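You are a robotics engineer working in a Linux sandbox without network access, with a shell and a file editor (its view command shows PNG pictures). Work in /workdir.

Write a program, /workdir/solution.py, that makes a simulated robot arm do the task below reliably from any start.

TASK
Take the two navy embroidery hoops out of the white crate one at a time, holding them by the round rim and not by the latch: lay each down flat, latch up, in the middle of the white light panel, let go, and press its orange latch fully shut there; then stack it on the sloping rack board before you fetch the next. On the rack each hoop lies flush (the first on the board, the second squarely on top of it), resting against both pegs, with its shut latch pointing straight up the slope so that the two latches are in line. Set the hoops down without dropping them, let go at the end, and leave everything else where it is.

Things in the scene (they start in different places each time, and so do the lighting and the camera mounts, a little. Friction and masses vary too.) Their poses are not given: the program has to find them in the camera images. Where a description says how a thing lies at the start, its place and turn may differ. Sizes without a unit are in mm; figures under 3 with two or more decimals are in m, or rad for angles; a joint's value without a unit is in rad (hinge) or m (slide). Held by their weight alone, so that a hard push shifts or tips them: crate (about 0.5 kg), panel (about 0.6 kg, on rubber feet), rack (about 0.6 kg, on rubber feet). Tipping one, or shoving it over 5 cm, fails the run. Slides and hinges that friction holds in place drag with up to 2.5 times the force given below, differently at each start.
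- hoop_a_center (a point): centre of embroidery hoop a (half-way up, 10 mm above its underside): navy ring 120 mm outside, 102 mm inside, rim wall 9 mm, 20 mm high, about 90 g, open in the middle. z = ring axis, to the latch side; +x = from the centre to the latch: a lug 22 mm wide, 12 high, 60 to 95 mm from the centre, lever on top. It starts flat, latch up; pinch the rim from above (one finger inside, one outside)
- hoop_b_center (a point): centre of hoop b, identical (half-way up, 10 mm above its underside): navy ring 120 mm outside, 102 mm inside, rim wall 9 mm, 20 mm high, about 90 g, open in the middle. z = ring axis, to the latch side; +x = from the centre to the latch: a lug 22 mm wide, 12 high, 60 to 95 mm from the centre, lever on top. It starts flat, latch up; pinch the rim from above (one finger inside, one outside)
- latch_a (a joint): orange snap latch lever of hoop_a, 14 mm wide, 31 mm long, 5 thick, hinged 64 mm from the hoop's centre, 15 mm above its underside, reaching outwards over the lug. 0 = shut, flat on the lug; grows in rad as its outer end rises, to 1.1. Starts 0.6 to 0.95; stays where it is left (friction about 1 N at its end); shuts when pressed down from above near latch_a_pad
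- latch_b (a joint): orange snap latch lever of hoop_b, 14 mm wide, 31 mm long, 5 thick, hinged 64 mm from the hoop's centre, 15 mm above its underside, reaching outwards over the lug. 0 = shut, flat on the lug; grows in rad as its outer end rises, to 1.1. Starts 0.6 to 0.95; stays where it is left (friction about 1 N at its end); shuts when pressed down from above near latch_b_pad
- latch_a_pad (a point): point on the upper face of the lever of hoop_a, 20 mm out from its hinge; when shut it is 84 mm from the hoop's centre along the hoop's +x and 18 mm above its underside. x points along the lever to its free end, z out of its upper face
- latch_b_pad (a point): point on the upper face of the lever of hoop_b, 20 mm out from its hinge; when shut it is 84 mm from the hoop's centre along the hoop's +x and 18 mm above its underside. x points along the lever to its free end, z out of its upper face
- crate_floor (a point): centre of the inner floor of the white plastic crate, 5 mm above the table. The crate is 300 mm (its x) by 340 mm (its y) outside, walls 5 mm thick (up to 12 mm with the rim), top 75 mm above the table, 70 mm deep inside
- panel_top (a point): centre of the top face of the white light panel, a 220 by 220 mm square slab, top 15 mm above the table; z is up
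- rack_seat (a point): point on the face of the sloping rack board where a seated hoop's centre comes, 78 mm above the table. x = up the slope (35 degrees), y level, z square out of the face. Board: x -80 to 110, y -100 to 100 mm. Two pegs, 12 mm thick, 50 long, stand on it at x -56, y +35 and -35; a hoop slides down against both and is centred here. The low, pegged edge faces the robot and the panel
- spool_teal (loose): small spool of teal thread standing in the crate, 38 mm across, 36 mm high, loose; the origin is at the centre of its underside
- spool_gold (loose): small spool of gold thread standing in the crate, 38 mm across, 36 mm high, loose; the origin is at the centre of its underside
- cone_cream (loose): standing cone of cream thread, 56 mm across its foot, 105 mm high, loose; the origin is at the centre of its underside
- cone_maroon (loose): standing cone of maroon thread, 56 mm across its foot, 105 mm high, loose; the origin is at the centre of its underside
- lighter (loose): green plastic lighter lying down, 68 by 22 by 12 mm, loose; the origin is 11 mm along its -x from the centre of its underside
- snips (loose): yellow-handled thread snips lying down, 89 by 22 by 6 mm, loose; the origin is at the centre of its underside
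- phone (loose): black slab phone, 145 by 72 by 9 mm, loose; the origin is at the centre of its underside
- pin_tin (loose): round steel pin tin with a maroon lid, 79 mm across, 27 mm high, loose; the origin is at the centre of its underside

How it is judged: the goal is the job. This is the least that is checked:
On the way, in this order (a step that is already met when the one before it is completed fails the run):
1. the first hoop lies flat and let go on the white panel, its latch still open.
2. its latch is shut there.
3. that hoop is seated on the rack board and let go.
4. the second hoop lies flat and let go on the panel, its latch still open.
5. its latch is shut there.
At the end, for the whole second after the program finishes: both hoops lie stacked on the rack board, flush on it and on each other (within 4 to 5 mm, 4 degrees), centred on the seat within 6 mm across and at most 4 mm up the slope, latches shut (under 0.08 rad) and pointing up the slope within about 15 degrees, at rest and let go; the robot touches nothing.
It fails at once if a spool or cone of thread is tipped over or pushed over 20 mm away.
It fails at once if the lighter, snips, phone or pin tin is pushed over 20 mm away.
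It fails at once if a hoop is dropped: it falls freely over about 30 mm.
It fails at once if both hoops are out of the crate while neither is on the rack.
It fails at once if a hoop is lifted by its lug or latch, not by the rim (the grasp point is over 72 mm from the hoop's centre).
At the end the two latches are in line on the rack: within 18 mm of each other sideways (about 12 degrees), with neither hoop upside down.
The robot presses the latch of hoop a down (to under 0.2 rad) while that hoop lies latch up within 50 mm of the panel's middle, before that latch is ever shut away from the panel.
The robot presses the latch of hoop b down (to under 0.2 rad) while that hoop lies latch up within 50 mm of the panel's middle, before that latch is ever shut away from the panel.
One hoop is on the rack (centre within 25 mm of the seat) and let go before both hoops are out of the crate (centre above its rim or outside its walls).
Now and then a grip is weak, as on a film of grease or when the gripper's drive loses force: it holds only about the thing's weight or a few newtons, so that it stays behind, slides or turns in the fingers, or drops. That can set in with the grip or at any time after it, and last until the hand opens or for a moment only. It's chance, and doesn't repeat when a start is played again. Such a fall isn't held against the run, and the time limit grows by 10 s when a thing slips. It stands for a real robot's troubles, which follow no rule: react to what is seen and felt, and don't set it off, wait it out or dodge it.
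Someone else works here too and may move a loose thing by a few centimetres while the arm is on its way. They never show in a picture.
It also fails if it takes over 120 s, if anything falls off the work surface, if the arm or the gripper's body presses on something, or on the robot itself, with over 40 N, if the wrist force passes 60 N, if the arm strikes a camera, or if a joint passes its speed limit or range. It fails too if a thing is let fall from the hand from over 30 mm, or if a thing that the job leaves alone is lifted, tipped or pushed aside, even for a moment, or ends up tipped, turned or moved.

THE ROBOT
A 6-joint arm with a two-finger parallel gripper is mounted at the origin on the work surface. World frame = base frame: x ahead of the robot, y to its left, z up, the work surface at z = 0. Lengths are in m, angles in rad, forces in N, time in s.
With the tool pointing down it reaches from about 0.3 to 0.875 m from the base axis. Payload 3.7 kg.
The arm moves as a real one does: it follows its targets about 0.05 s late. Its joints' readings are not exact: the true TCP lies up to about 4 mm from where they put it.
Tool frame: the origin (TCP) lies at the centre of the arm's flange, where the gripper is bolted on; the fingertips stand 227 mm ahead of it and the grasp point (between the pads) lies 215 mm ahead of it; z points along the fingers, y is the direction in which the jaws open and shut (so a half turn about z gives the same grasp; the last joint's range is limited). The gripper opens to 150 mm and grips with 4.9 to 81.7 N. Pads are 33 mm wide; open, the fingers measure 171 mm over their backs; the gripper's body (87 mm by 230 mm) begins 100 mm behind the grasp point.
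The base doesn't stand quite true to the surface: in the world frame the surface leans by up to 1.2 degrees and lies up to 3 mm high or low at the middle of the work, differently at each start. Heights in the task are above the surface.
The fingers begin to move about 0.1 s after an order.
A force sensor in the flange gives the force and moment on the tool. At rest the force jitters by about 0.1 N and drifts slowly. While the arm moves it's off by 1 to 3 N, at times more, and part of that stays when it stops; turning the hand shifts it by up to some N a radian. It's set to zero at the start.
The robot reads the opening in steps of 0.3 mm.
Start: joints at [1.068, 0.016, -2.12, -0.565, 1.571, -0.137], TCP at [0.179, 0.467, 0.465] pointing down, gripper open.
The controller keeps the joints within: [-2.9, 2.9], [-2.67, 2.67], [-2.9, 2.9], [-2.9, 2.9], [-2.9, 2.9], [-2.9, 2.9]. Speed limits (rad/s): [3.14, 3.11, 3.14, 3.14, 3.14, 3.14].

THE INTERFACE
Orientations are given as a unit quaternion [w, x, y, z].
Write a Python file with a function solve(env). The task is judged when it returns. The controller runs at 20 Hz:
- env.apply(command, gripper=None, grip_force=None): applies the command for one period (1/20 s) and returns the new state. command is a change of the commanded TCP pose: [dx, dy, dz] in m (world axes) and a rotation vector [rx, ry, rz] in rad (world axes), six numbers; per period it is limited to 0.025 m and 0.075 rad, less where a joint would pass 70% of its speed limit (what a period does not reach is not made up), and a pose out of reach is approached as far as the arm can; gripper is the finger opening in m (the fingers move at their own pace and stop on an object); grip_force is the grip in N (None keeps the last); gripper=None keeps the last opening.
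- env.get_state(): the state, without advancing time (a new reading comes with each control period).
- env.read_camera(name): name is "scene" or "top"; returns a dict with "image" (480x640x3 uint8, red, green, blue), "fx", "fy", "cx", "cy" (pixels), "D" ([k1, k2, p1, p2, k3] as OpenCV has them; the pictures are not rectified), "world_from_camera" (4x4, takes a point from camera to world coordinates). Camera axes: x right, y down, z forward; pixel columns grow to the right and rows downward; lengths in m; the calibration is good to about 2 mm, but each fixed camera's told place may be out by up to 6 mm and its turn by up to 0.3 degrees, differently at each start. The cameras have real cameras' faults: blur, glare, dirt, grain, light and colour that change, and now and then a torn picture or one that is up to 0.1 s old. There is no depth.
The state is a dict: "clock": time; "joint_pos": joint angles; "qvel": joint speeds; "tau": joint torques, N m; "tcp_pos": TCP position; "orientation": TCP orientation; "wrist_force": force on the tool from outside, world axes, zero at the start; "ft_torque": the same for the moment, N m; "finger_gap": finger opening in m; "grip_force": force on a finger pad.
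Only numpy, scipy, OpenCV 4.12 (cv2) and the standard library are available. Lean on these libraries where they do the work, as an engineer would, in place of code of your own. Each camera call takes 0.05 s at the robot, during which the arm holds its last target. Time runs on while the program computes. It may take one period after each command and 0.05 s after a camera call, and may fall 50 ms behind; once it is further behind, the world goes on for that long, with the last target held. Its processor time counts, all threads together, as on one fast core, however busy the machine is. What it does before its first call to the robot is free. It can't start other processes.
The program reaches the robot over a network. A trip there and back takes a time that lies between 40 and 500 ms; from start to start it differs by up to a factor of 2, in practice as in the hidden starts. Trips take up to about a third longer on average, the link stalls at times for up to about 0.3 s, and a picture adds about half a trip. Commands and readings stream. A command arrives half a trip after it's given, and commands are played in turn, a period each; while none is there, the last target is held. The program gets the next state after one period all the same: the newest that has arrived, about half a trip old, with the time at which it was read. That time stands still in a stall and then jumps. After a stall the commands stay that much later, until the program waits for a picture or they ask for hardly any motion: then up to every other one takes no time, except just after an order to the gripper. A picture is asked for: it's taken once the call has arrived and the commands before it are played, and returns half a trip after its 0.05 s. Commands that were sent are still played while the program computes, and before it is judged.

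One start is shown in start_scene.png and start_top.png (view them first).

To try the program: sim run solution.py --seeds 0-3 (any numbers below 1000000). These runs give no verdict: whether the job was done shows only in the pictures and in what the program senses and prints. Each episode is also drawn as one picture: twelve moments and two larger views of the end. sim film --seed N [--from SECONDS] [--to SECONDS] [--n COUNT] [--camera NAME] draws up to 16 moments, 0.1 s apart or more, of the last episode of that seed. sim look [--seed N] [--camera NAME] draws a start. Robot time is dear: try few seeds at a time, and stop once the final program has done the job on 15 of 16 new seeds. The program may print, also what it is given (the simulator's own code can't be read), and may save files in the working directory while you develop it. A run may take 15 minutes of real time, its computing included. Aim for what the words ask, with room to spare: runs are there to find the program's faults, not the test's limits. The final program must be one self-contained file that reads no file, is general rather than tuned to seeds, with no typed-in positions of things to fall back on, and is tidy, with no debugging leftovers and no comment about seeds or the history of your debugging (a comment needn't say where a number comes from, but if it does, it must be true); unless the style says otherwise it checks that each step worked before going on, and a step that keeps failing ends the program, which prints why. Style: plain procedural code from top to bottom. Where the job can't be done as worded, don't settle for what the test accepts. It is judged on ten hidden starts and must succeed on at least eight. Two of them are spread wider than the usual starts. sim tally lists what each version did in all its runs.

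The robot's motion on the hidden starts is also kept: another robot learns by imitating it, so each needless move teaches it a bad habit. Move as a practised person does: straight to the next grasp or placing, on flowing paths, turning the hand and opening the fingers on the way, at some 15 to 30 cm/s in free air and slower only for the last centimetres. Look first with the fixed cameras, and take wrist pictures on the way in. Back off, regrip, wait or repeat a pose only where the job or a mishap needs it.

View /workdir/start_scene.png

View /workdir/start_top.png

```bash
cd /workdir; ls -la; sim --help; sim run --help; sim look --help; sim film --help; nproc; python3 -V
```

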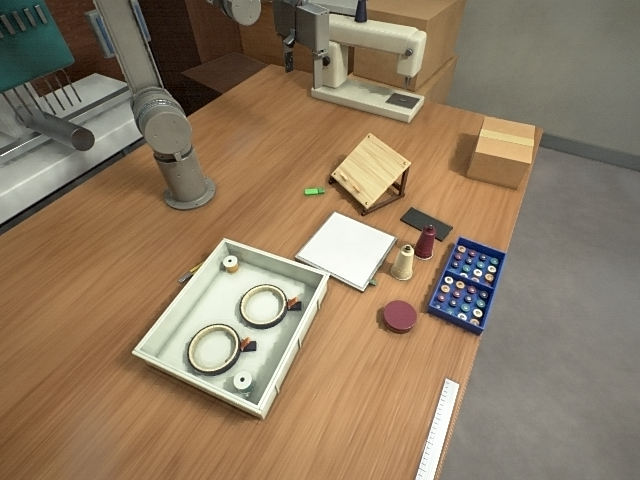

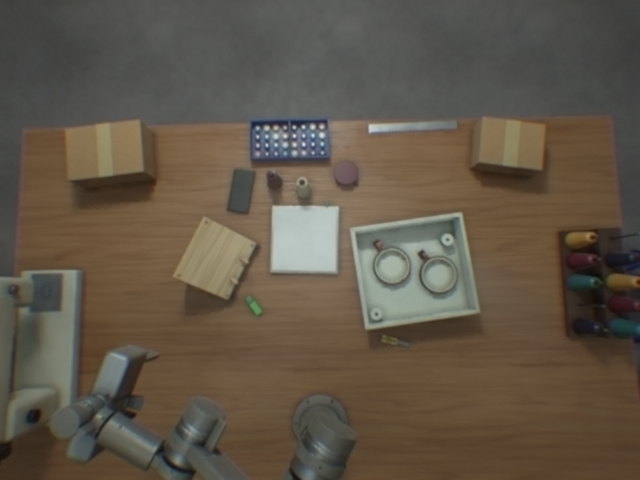

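```text
total 760
drwxr-xr-x  3 agent agent   4096 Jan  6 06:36 .
drwxr-xr-x 23 root  root    4096 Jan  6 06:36 ..
drwxr-xr-x  2 agent agent   4096 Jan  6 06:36 pics
-rw-r--r--  1 agent agent 459811 Jan  1  1970 start_scene.png
-rw-r--r--  1 agent agent 299756 Jan  1  1970 start_top.png
usage: sim [-h] {run,look,film,tally} ...

positional arguments:
  {run,look,film,tally}

options:
  -h, --help            show this help message and exit
usage: sim run [-h] [--seeds SEEDS] [--film] program

positional arguments:
  program

options:
  -h, --help     show this help message and exit
  --seeds SEEDS
  --film
usage: sim look [-h] [--seed SEED] [--camera CAMERA]

options:
  -h, --help       show this help message and exit
  --seed SEED
  --camera CAMERA
usage: sim film [-h] [--seed SEED] [--from START] [--to STOP] [--n N]
                [--camera CAMERA]

options:
  -h, --help       show this help message and exit
  --seed SEED
  --from START
  --to STOP
  --n N
  --camera CAMERA
4
Python 3.13.15
```

```bash
cd /workdir; mkdir -p data; cat > grab.py <<'E'
import pickle, time, numpy as np
def solve(env):
    s=env.get_state(); print(s)
    out=[]
    for i in range(3):
        for n in ("scene","top"):
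            c=env.read_camera(n); out.append((n,c)); print(n, env.get_state()["clock"])
    for n,c in out[:2]: print(n,{k:v for k,v in c.items() if k!="image"})
    print([a for a in dir(env) if not a.startswith('_')])
    pickle.dump(out,open("data/grab_%d.pkl"%(time.time()*1000),"wb"))
E
time sim run grab.py --seeds 0; ls data pics; time sim look --seed 1; sim look --seed 1 --camera top; ls pics; sim tally
```

```text
seed 0: ran (3.63 s)
  peaks (forces smoothed over 0.04 s; joint_speed as a share of its limit): {'wrist_N': 0.04, 'joint_speed': 0.0}
  printed:
    {'clock': 0.0, 'joint_pos': array([ 1.06819329,  0.01616683, -2.12044673, -0.56427627,  1.57080307,
           -0.136821  ]), 'qvel': array([ 0.00131042, -0.00320156, -0.00315723, -0.00153243, -0.00301578,
           -0.00011269]), 'tau': array([-4.84946938e-02, -2.11956091e+01,  1.66350993e+01, -4.74782323e+00,
           -1.05697709e-02,  3.89029933e-03]), 'tcp_pos': array([0.17873194, 0.466753  , 0.46478802]), 'orientation': array([ 3.42959244e-04,  8.23917139e-01,  5.66709762e-01, -6.89948912e-04]), 'wrist_force': array([0., 0., 0.]), 'ft_torque': array([-4.57135320e-05, -6.43204000e-04,  3.89080789e-04]), 'grip_force': 0.0, 'finger_gap': 0.15006}
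    scene 0.2667
    top 0.675
    scene 1.0417
    top 1.4417
    scene 1.8167
    top 2.2083
    scene {'fx': 348.66666666666663, 'fy': 348.66666666666663, 'cx': 319.8333333333333, 'cy': 239.83333333333334, 'D': array([0., 0., 0., 0., 0.]), 'world_from_camera': array([[ 0.8849142 ,  0.35840948, -0.29743824,  0.82140964],
           [ 0.46573161, -0.67465816,  0.57265211, -0.55152237],
           [ 0.00457481, -0.64527437, -0.7639372 ,  0.78176216],
           [ 0.        ,  0.        ,  0.        ,  1.        ]])}
    top {'fx': 425.72, 'fy': 425.72, 'cx': 319.5, 'cy': 239.5, 'D': array([-0.05,  0.06,  0.  ,  0.  ,  0.  ]), 'world_from_camera': array([[-0.00734232, -0.99388883,  0.1101412 ,  0.41350304],
           [-0.9999272 ,  0.008352  ,  0.00870852, -0.04412733],
           [-0.0095752 , -0.11006924, -0.9938778 ,  1.3757771 ],
           [ 0.        ,  0.        ,  0.        ,  1.        ]])}
    ['MotionError', 'apply', 'get_state', 'read_camera']
1 run
data:
grab_1799217399743.pkl

pics:
picture: /workdir/pics/look_1.png
picture: /workdir/pics/look_2.png
look_1.png
look_2.png
version 1, grab.py: 1 runs, on seeds 0; peak wrist force 0 N, highest fall 0 mm, largest shift of a thing to be left alone 0 mm
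The program as it stands hasn't run.

real	0m6.220s
user	0m0.031s
sys	0m0.000s

real	0m1.942s
user	0m0.027s
sys	0m0.004s
```

```bash
cd /workdir; for s in 2 3 4 5 6 7; do sim look --seed $s --camera scene; sim look --seed $s --camera top; done; ls -la pics; python3 -c "
import cv2,glob
for f in sorted(glob.glob('pics/*')): print(f,cv2.imread(f).shape)"
```

View /workdir/pics/look_1.png

```text
picture: /workdir/pics/look_3.png
picture: /workdir/pics/look_4.png
picture: /workdir/pics/look_5.png
picture: /workdir/pics/look_6.png
picture: /workdir/pics/look_7.png
picture: /workdir/pics/look_8.png
picture: /workdir/pics/look_9.png
picture: /workdir/pics/look_10.png
picture: /workdir/pics/look_11.png
picture: /workdir/pics/look_12.png
picture: /workdir/pics/look_13.png
picture: /workdir/pics/look_14.png
total 5300
drwxr-xr-x 2 agent agent   4096 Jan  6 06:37 .
drwxr-xr-x 4 agent agent   4096 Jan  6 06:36 ..
-rw-r--r-- 1 agent agent 382520 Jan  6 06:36 look_1.png
-rw-r--r-- 1 agent agent 312568 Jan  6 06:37 look_10.png
-rw-r--r-- 1 agent agent 539925 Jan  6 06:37 look_11.png
-rw-r--r-- 1 agent agent 367382 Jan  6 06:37 look_12.png
-rw-r--r-- 1 agent agent 336885 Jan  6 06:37 look_13.png
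-rw-r--r-- 1 agent agent 310432 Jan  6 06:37 look_14.png
-rw-r--r-- 1 agent agent 319332 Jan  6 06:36 look_2.png
-rw-r--r-- 1 agent agent 389586 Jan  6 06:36 look_3.png
-rw-r--r-- 1 agent agent 356374 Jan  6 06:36 look_4.png
-rw-r--r-- 1 agent agent 390542 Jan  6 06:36 look_5.png
-rw-r--r-- 1 agent agent 322580 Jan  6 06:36 look_6.png
-rw-r--r-- 1 agent agent 419409 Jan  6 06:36 look_7.png
-rw-r--r-- 1 agent agent 311033 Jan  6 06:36 look_8.png
-rw-r--r-- 1 agent agent 634152 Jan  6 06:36 look_9.png
pics/look_1.png (480, 640, 3)
pics/look_10.png (480, 640, 3)
pics/look_11.png (480, 640, 3)
pics/look_12.png (480, 640, 3)
pics/look_13.png (480, 640, 3)
pics/look_14.png (480, 640, 3)
pics/look_2.png (480, 640, 3)
pics/look_3.png (480, 640, 3)
pics/look_4.png (480, 640, 3)
pics/look_5.png (480, 640, 3)
pics/look_6.png (480, 640, 3)
pics/look_7.png (480, 640, 3)
pics/look_8.png (480, 640, 3)
pics/look_9.png (480, 640, 3)
```

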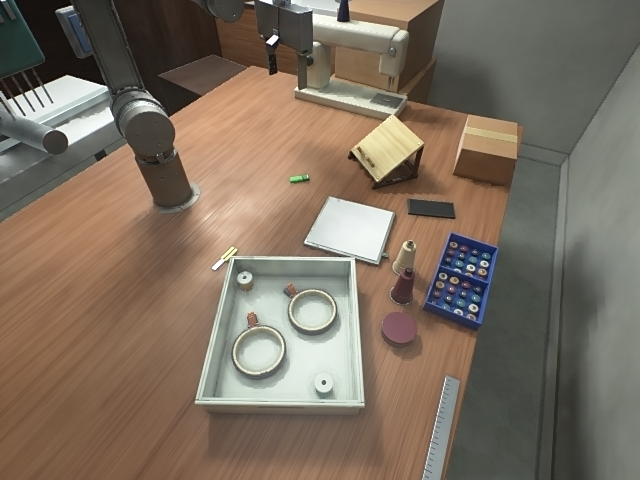

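```bash
cd /workdir; python3 -c "
import cv2,numpy as np
r=lambda i:cv2.imread('pics/look_%d.png'%i)
cv2.imwrite('m1.png',np.vstack([np.hstack([r(i),r(i+1)]) for i in (3,5,7)]))
cv2.imwrite('m2.png',np.vstack([np.hstack([r(i),r(i+1)]) for i in (9,11,13)]))
import pickle,glob
d=pickle.load(open(glob.glob('data/grab*')[0],'rb'))
a=d[0][1]['image'][...,::-1];b=d[1][1]['image'][...,::-1]
cv2.imwrite('z1.png',cv2.resize(a[110:430,120:460],None,fx=4,fy=4,interpolation=cv2.INTER_CUBIC))
cv2.imwrite('z2.png',cv2.resize(b[160:360,160:500],None,fx=4,fy=4,interpolation=cv2.INTER_CUBIC))
"
```

View /workdir/m1.png

View /workdir/m2.png

View /workdir/z1.png

View /workdir/z2.png

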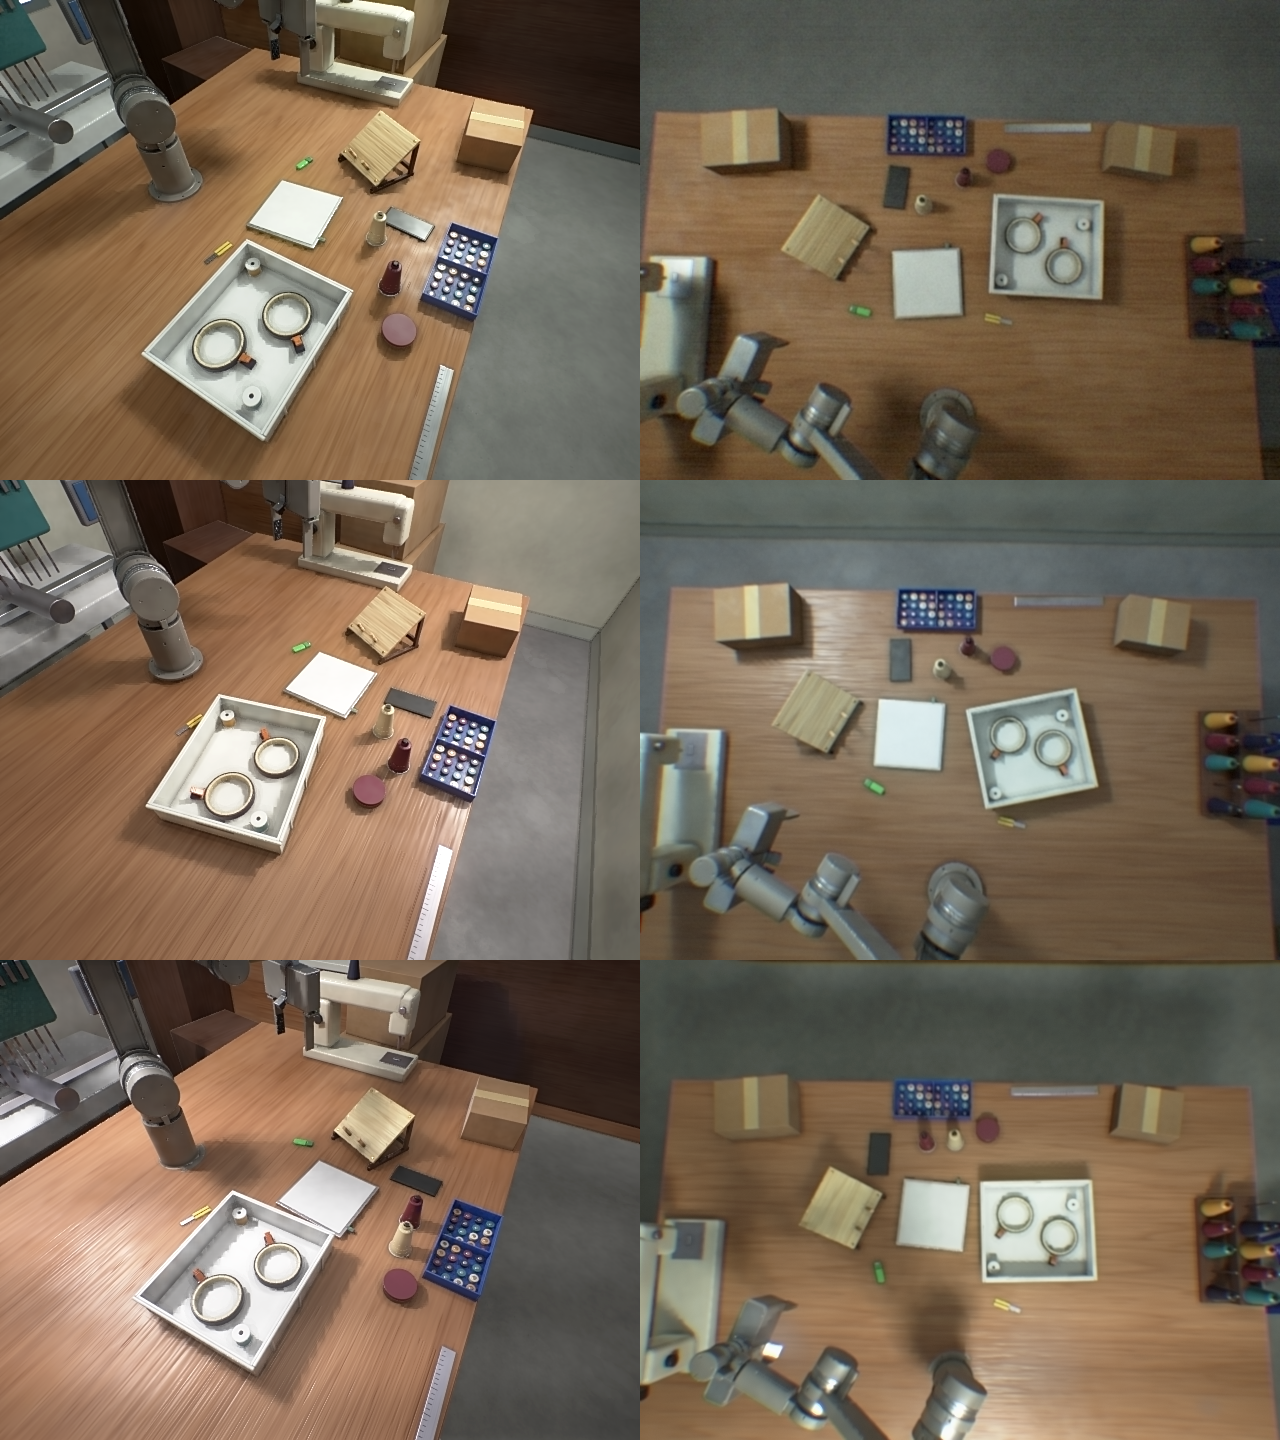

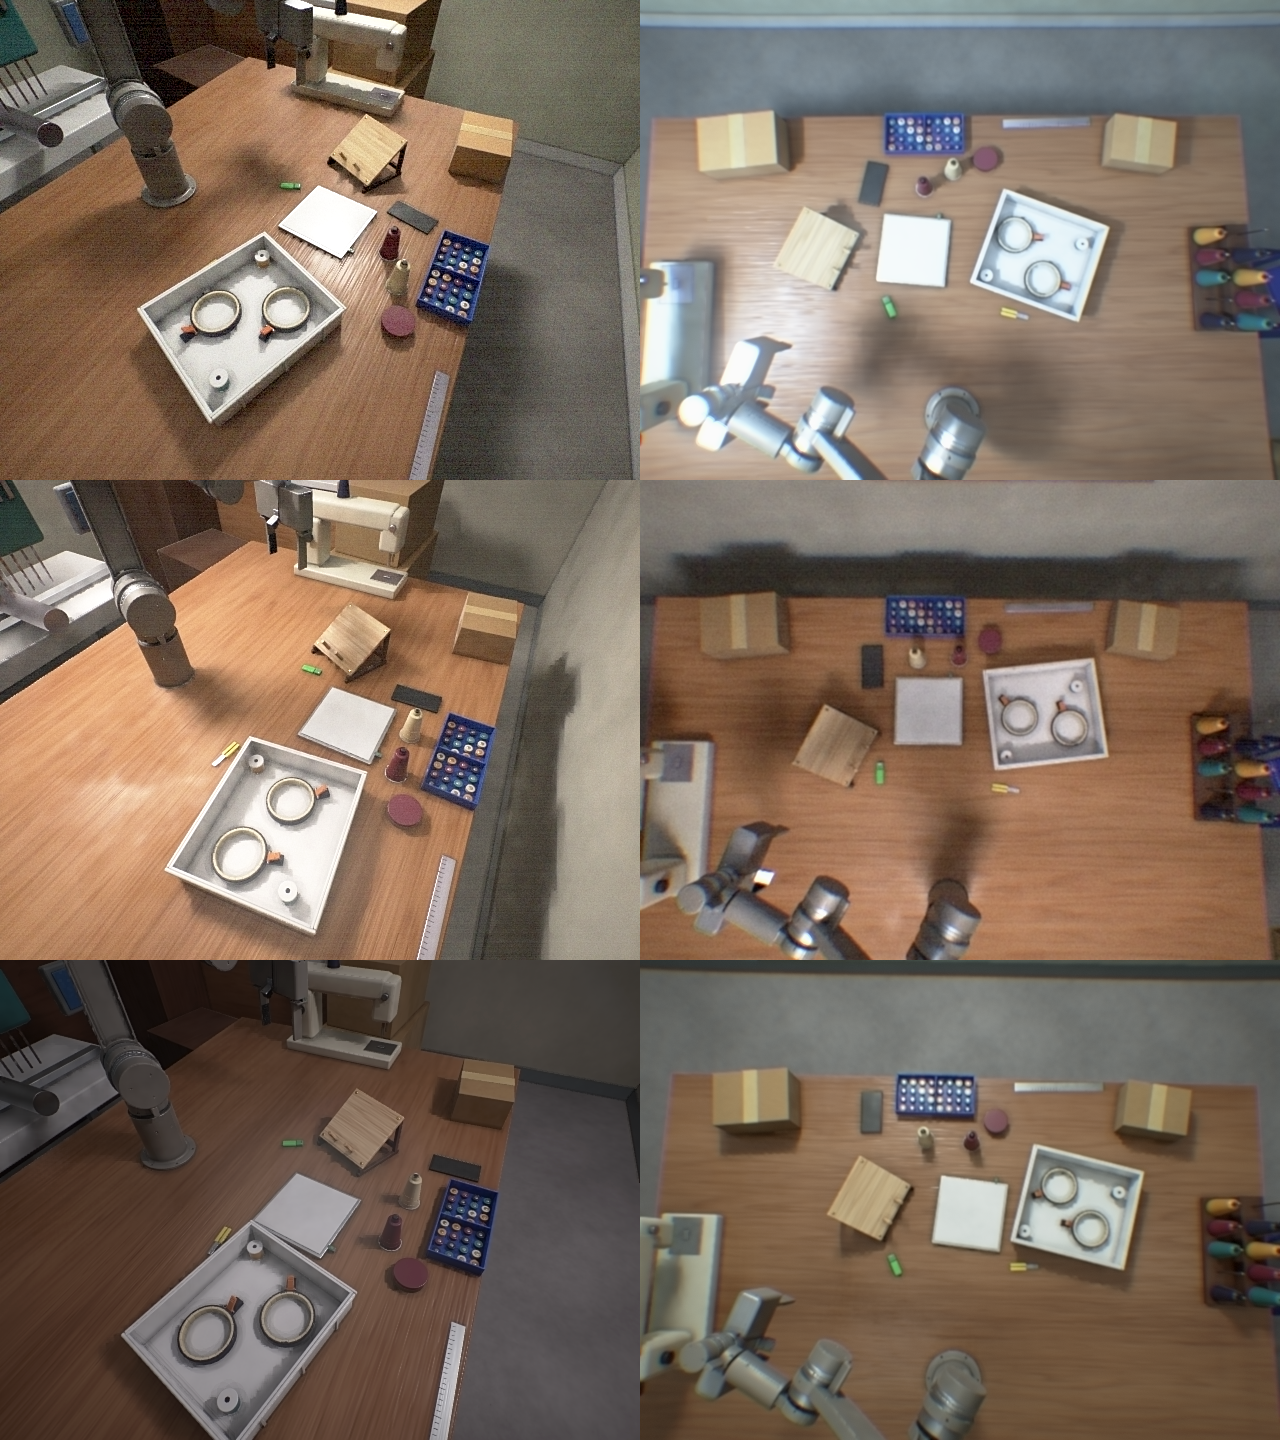

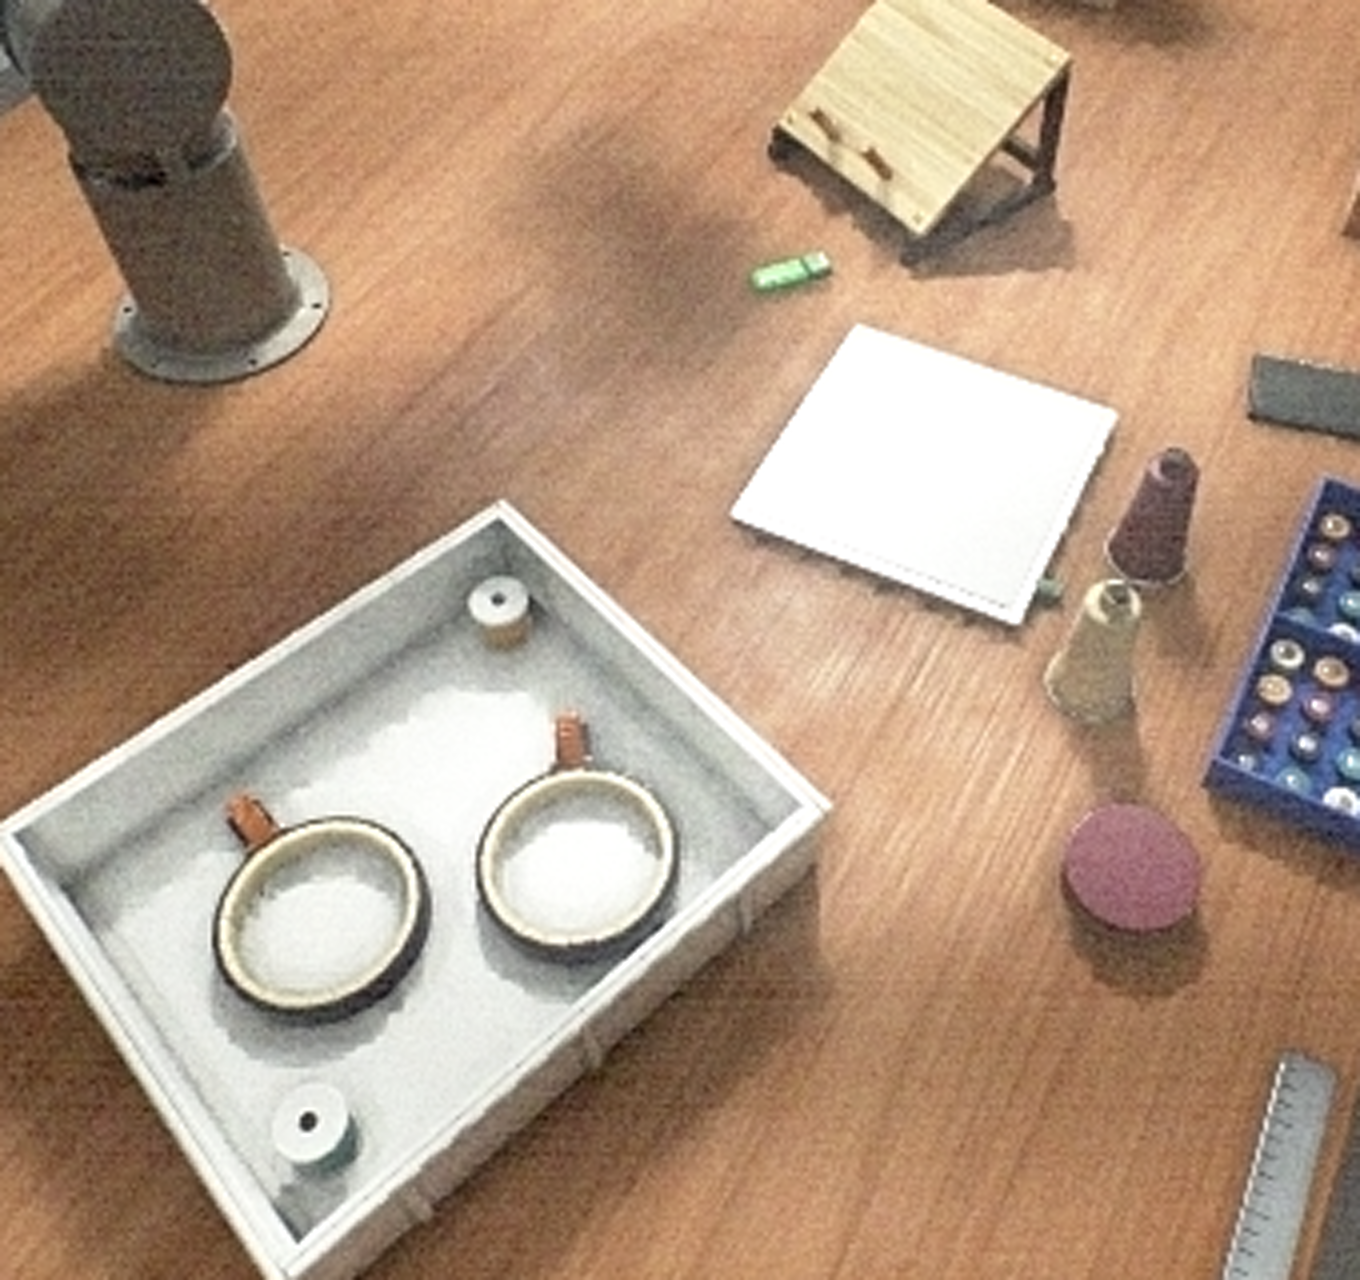

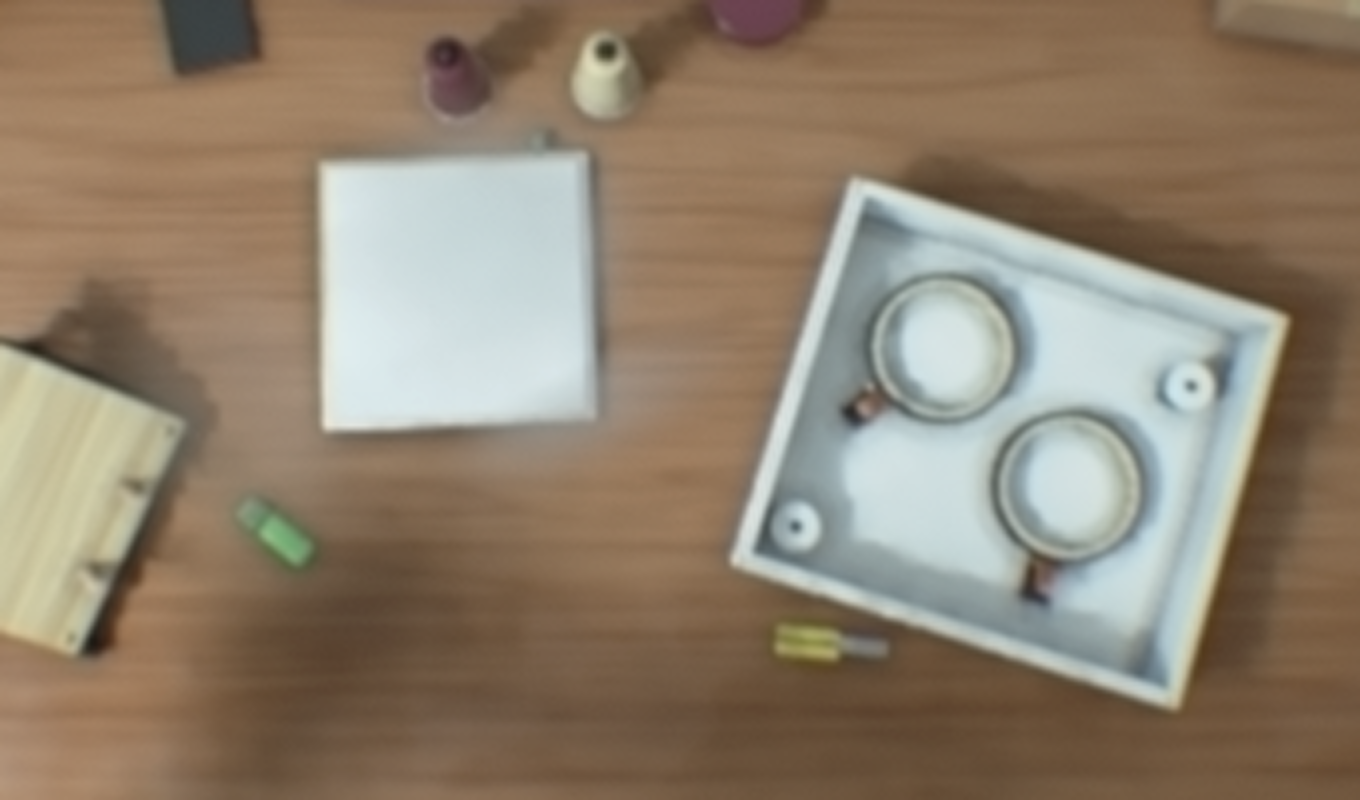

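```bash
cd /workdir; rm data/*; cat > grab.py <<'E'
import pickle
def solve(env):
    out={n:env.read_camera(n) for n in ("scene","top")}
    print(env.get_state()["clock"])
    pickle.dump(out,open("data/last.pkl","wb"))
E
for s in $(seq 0 19); do sim run grab.py --seeds $s | tr '\n' ' ' | sed 's/peaks.*printed://'; echo; mv data/last.pkl data/s$s.pkl; done
python3 -c "
import pickle,numpy as np
np.set_printoptions(precision=3,suppress=True)
for s in range(20):
    d=pickle.load(open('data/s%d.pkl'%s,'rb'))
    print(s,[(d[n]['world_from_camera'][:3,3],round(d[n]['fx'],1),d[n]['D'][:2]) for n in d])
"
```

```text
seed 0: ran (2.08 s)        0.675 1 run 
seed 1: ran (2.18 s)        0.7417 1 run 
seed 2: ran (1.87 s)        0.475 1 run 
seed 3: ran (2.05 s)        0.65 1 run 
seed 4: ran (2.25 s)        0.8167 1 run 
seed 5: ran (2.22 s)        0.775 1 run 
seed 6: ran (1.95 s)        0.5583 1 run 
seed 7: ran (2.28 s)        0.825 1 run 
seed 8: ran (2.13 s)        0.7083 1 run 
seed 9: ran (1.97 s)        0.5667 1 run 
seed 10: ran (2.29 s)        0.825 1 run 
seed 11: ran (2.23 s)        0.7917 1 run 
seed 12: ran (2.21 s)        0.75 1 run 
seed 13: ran (2.11 s)        0.7 1 run 
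seed 14: ran (2.22 s)        0.7833 1 run 
seed 15: ran (1.95 s)        0.5667 1 run 
seed 16: ran (2.13 s)        0.7083 1 run 
seed 17: ran (1.92 s)        0.5417 1 run 
seed 18: ran (2.28 s)        0.85 1 run 
seed 19: ran (1.97 s)        0.5917 1 run 
0 [(array([ 0.821, -0.552,  0.782]), 348.7, array([0., 0.])), (array([ 0.414, -0.044,  1.376]), 425.7, array([-0.05,  0.06]))]
1 [(array([ 0.836, -0.563,  0.742]), 348.7, array([0., 0.])), (array([ 0.419, -0.017,  1.397]), 425.7, array([-0.05,  0.06]))]
2 [(array([ 0.838, -0.547,  0.764]), 348.7, array([0., 0.])), (array([ 0.402, -0.021,  1.399]), 425.7, array([-0.05,  0.06]))]
3 [(array([ 0.824, -0.557,  0.772]), 348.7, array([0., 0.])), (array([ 0.392, -0.026,  1.395]), 425.7, array([-0.05,  0.06]))]
4 [(array([ 0.846, -0.524,  0.773]), 348.7, array([0., 0.])), (array([ 0.413, -0.026,  1.402]), 425.7, array([-0.05,  0.06]))]
5 [(array([ 0.828, -0.568,  0.761]), 348.7, array([0., 0.])), (array([ 0.406, -0.03 ,  1.385]), 425.7, array([-0.05,  0.06]))]
6 [(array([ 0.834, -0.551,  0.774]), 348.7, array([0., 0.])), (array([ 0.452, -0.037,  1.392]), 425.7, array([-0.05,  0.06]))]
7 [(array([ 0.808, -0.572,  0.741]), 348.7, array([0., 0.])), (array([ 0.379, -0.05 ,  1.378]), 425.7, array([-0.05,  0.06]))]
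8 [(array([ 0.86 , -0.542,  0.744]), 348.7, array([0., 0.])), (array([ 0.437, -0.007,  1.391]), 425.7, array([-0.05,  0.06]))]
9 [(array([ 0.839, -0.53 ,  0.757]), 348.7, array([0., 0.])), (array([ 0.425, -0.009,  1.4  ]), 425.7, array([-0.05,  0.06]))]
10 [(array([ 0.835, -0.544,  0.763]), 348.7, array([0., 0.])), (array([ 0.451, -0.039,  1.407]), 425.7, array([-0.05,  0.06]))]
11 [(array([ 0.81 , -0.521,  0.773]), 348.7, array([0., 0.])), (array([ 0.392, -0.017,  1.401]), 425.7, array([-0.05,  0.06]))]
12 [(array([ 0.817, -0.529,  0.791]), 348.7, array([0., 0.])), (array([0.397, 0.002, 1.387]), 425.7, array([-0.05,  0.06]))]
13 [(array([ 0.854, -0.546,  0.768]), 348.7, array([0., 0.])), (array([ 0.446, -0.029,  1.402]), 425.7, array([-0.05,  0.06]))]
14 [(array([ 0.833, -0.547,  0.771]), 348.7, array([0., 0.])), (array([ 0.414, -0.008,  1.39 ]), 425.7, array([-0.05,  0.06]))]
15 [(array([ 0.82 , -0.579,  0.747]), 348.7, array([0., 0.])), (array([ 0.398, -0.036,  1.396]), 425.7, array([-0.05,  0.06]))]
16 [(array([ 0.848, -0.54 ,  0.764]), 348.7, array([0., 0.])), (array([ 0.411, -0.029,  1.4  ]), 425.7, array([-0.05,  0.06]))]
17 [(array([ 0.831, -0.57 ,  0.764]), 348.7, array([0., 0.])), (array([ 0.427, -0.028,  1.385]), 425.7, array([-0.05,  0.06]))]
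18 [(array([ 0.821, -0.542,  0.756]), 348.7, array([0., 0.])), (array([ 0.393, -0.04 ,  1.397]), 425.7, array([-0.05,  0.06]))]
19 [(array([ 0.841, -0.557,  0.759]), 348.7, array([0., 0.])), (array([ 0.413, -0.04 ,  1.392]), 425.7, array([-0.05,  0.06]))]
```

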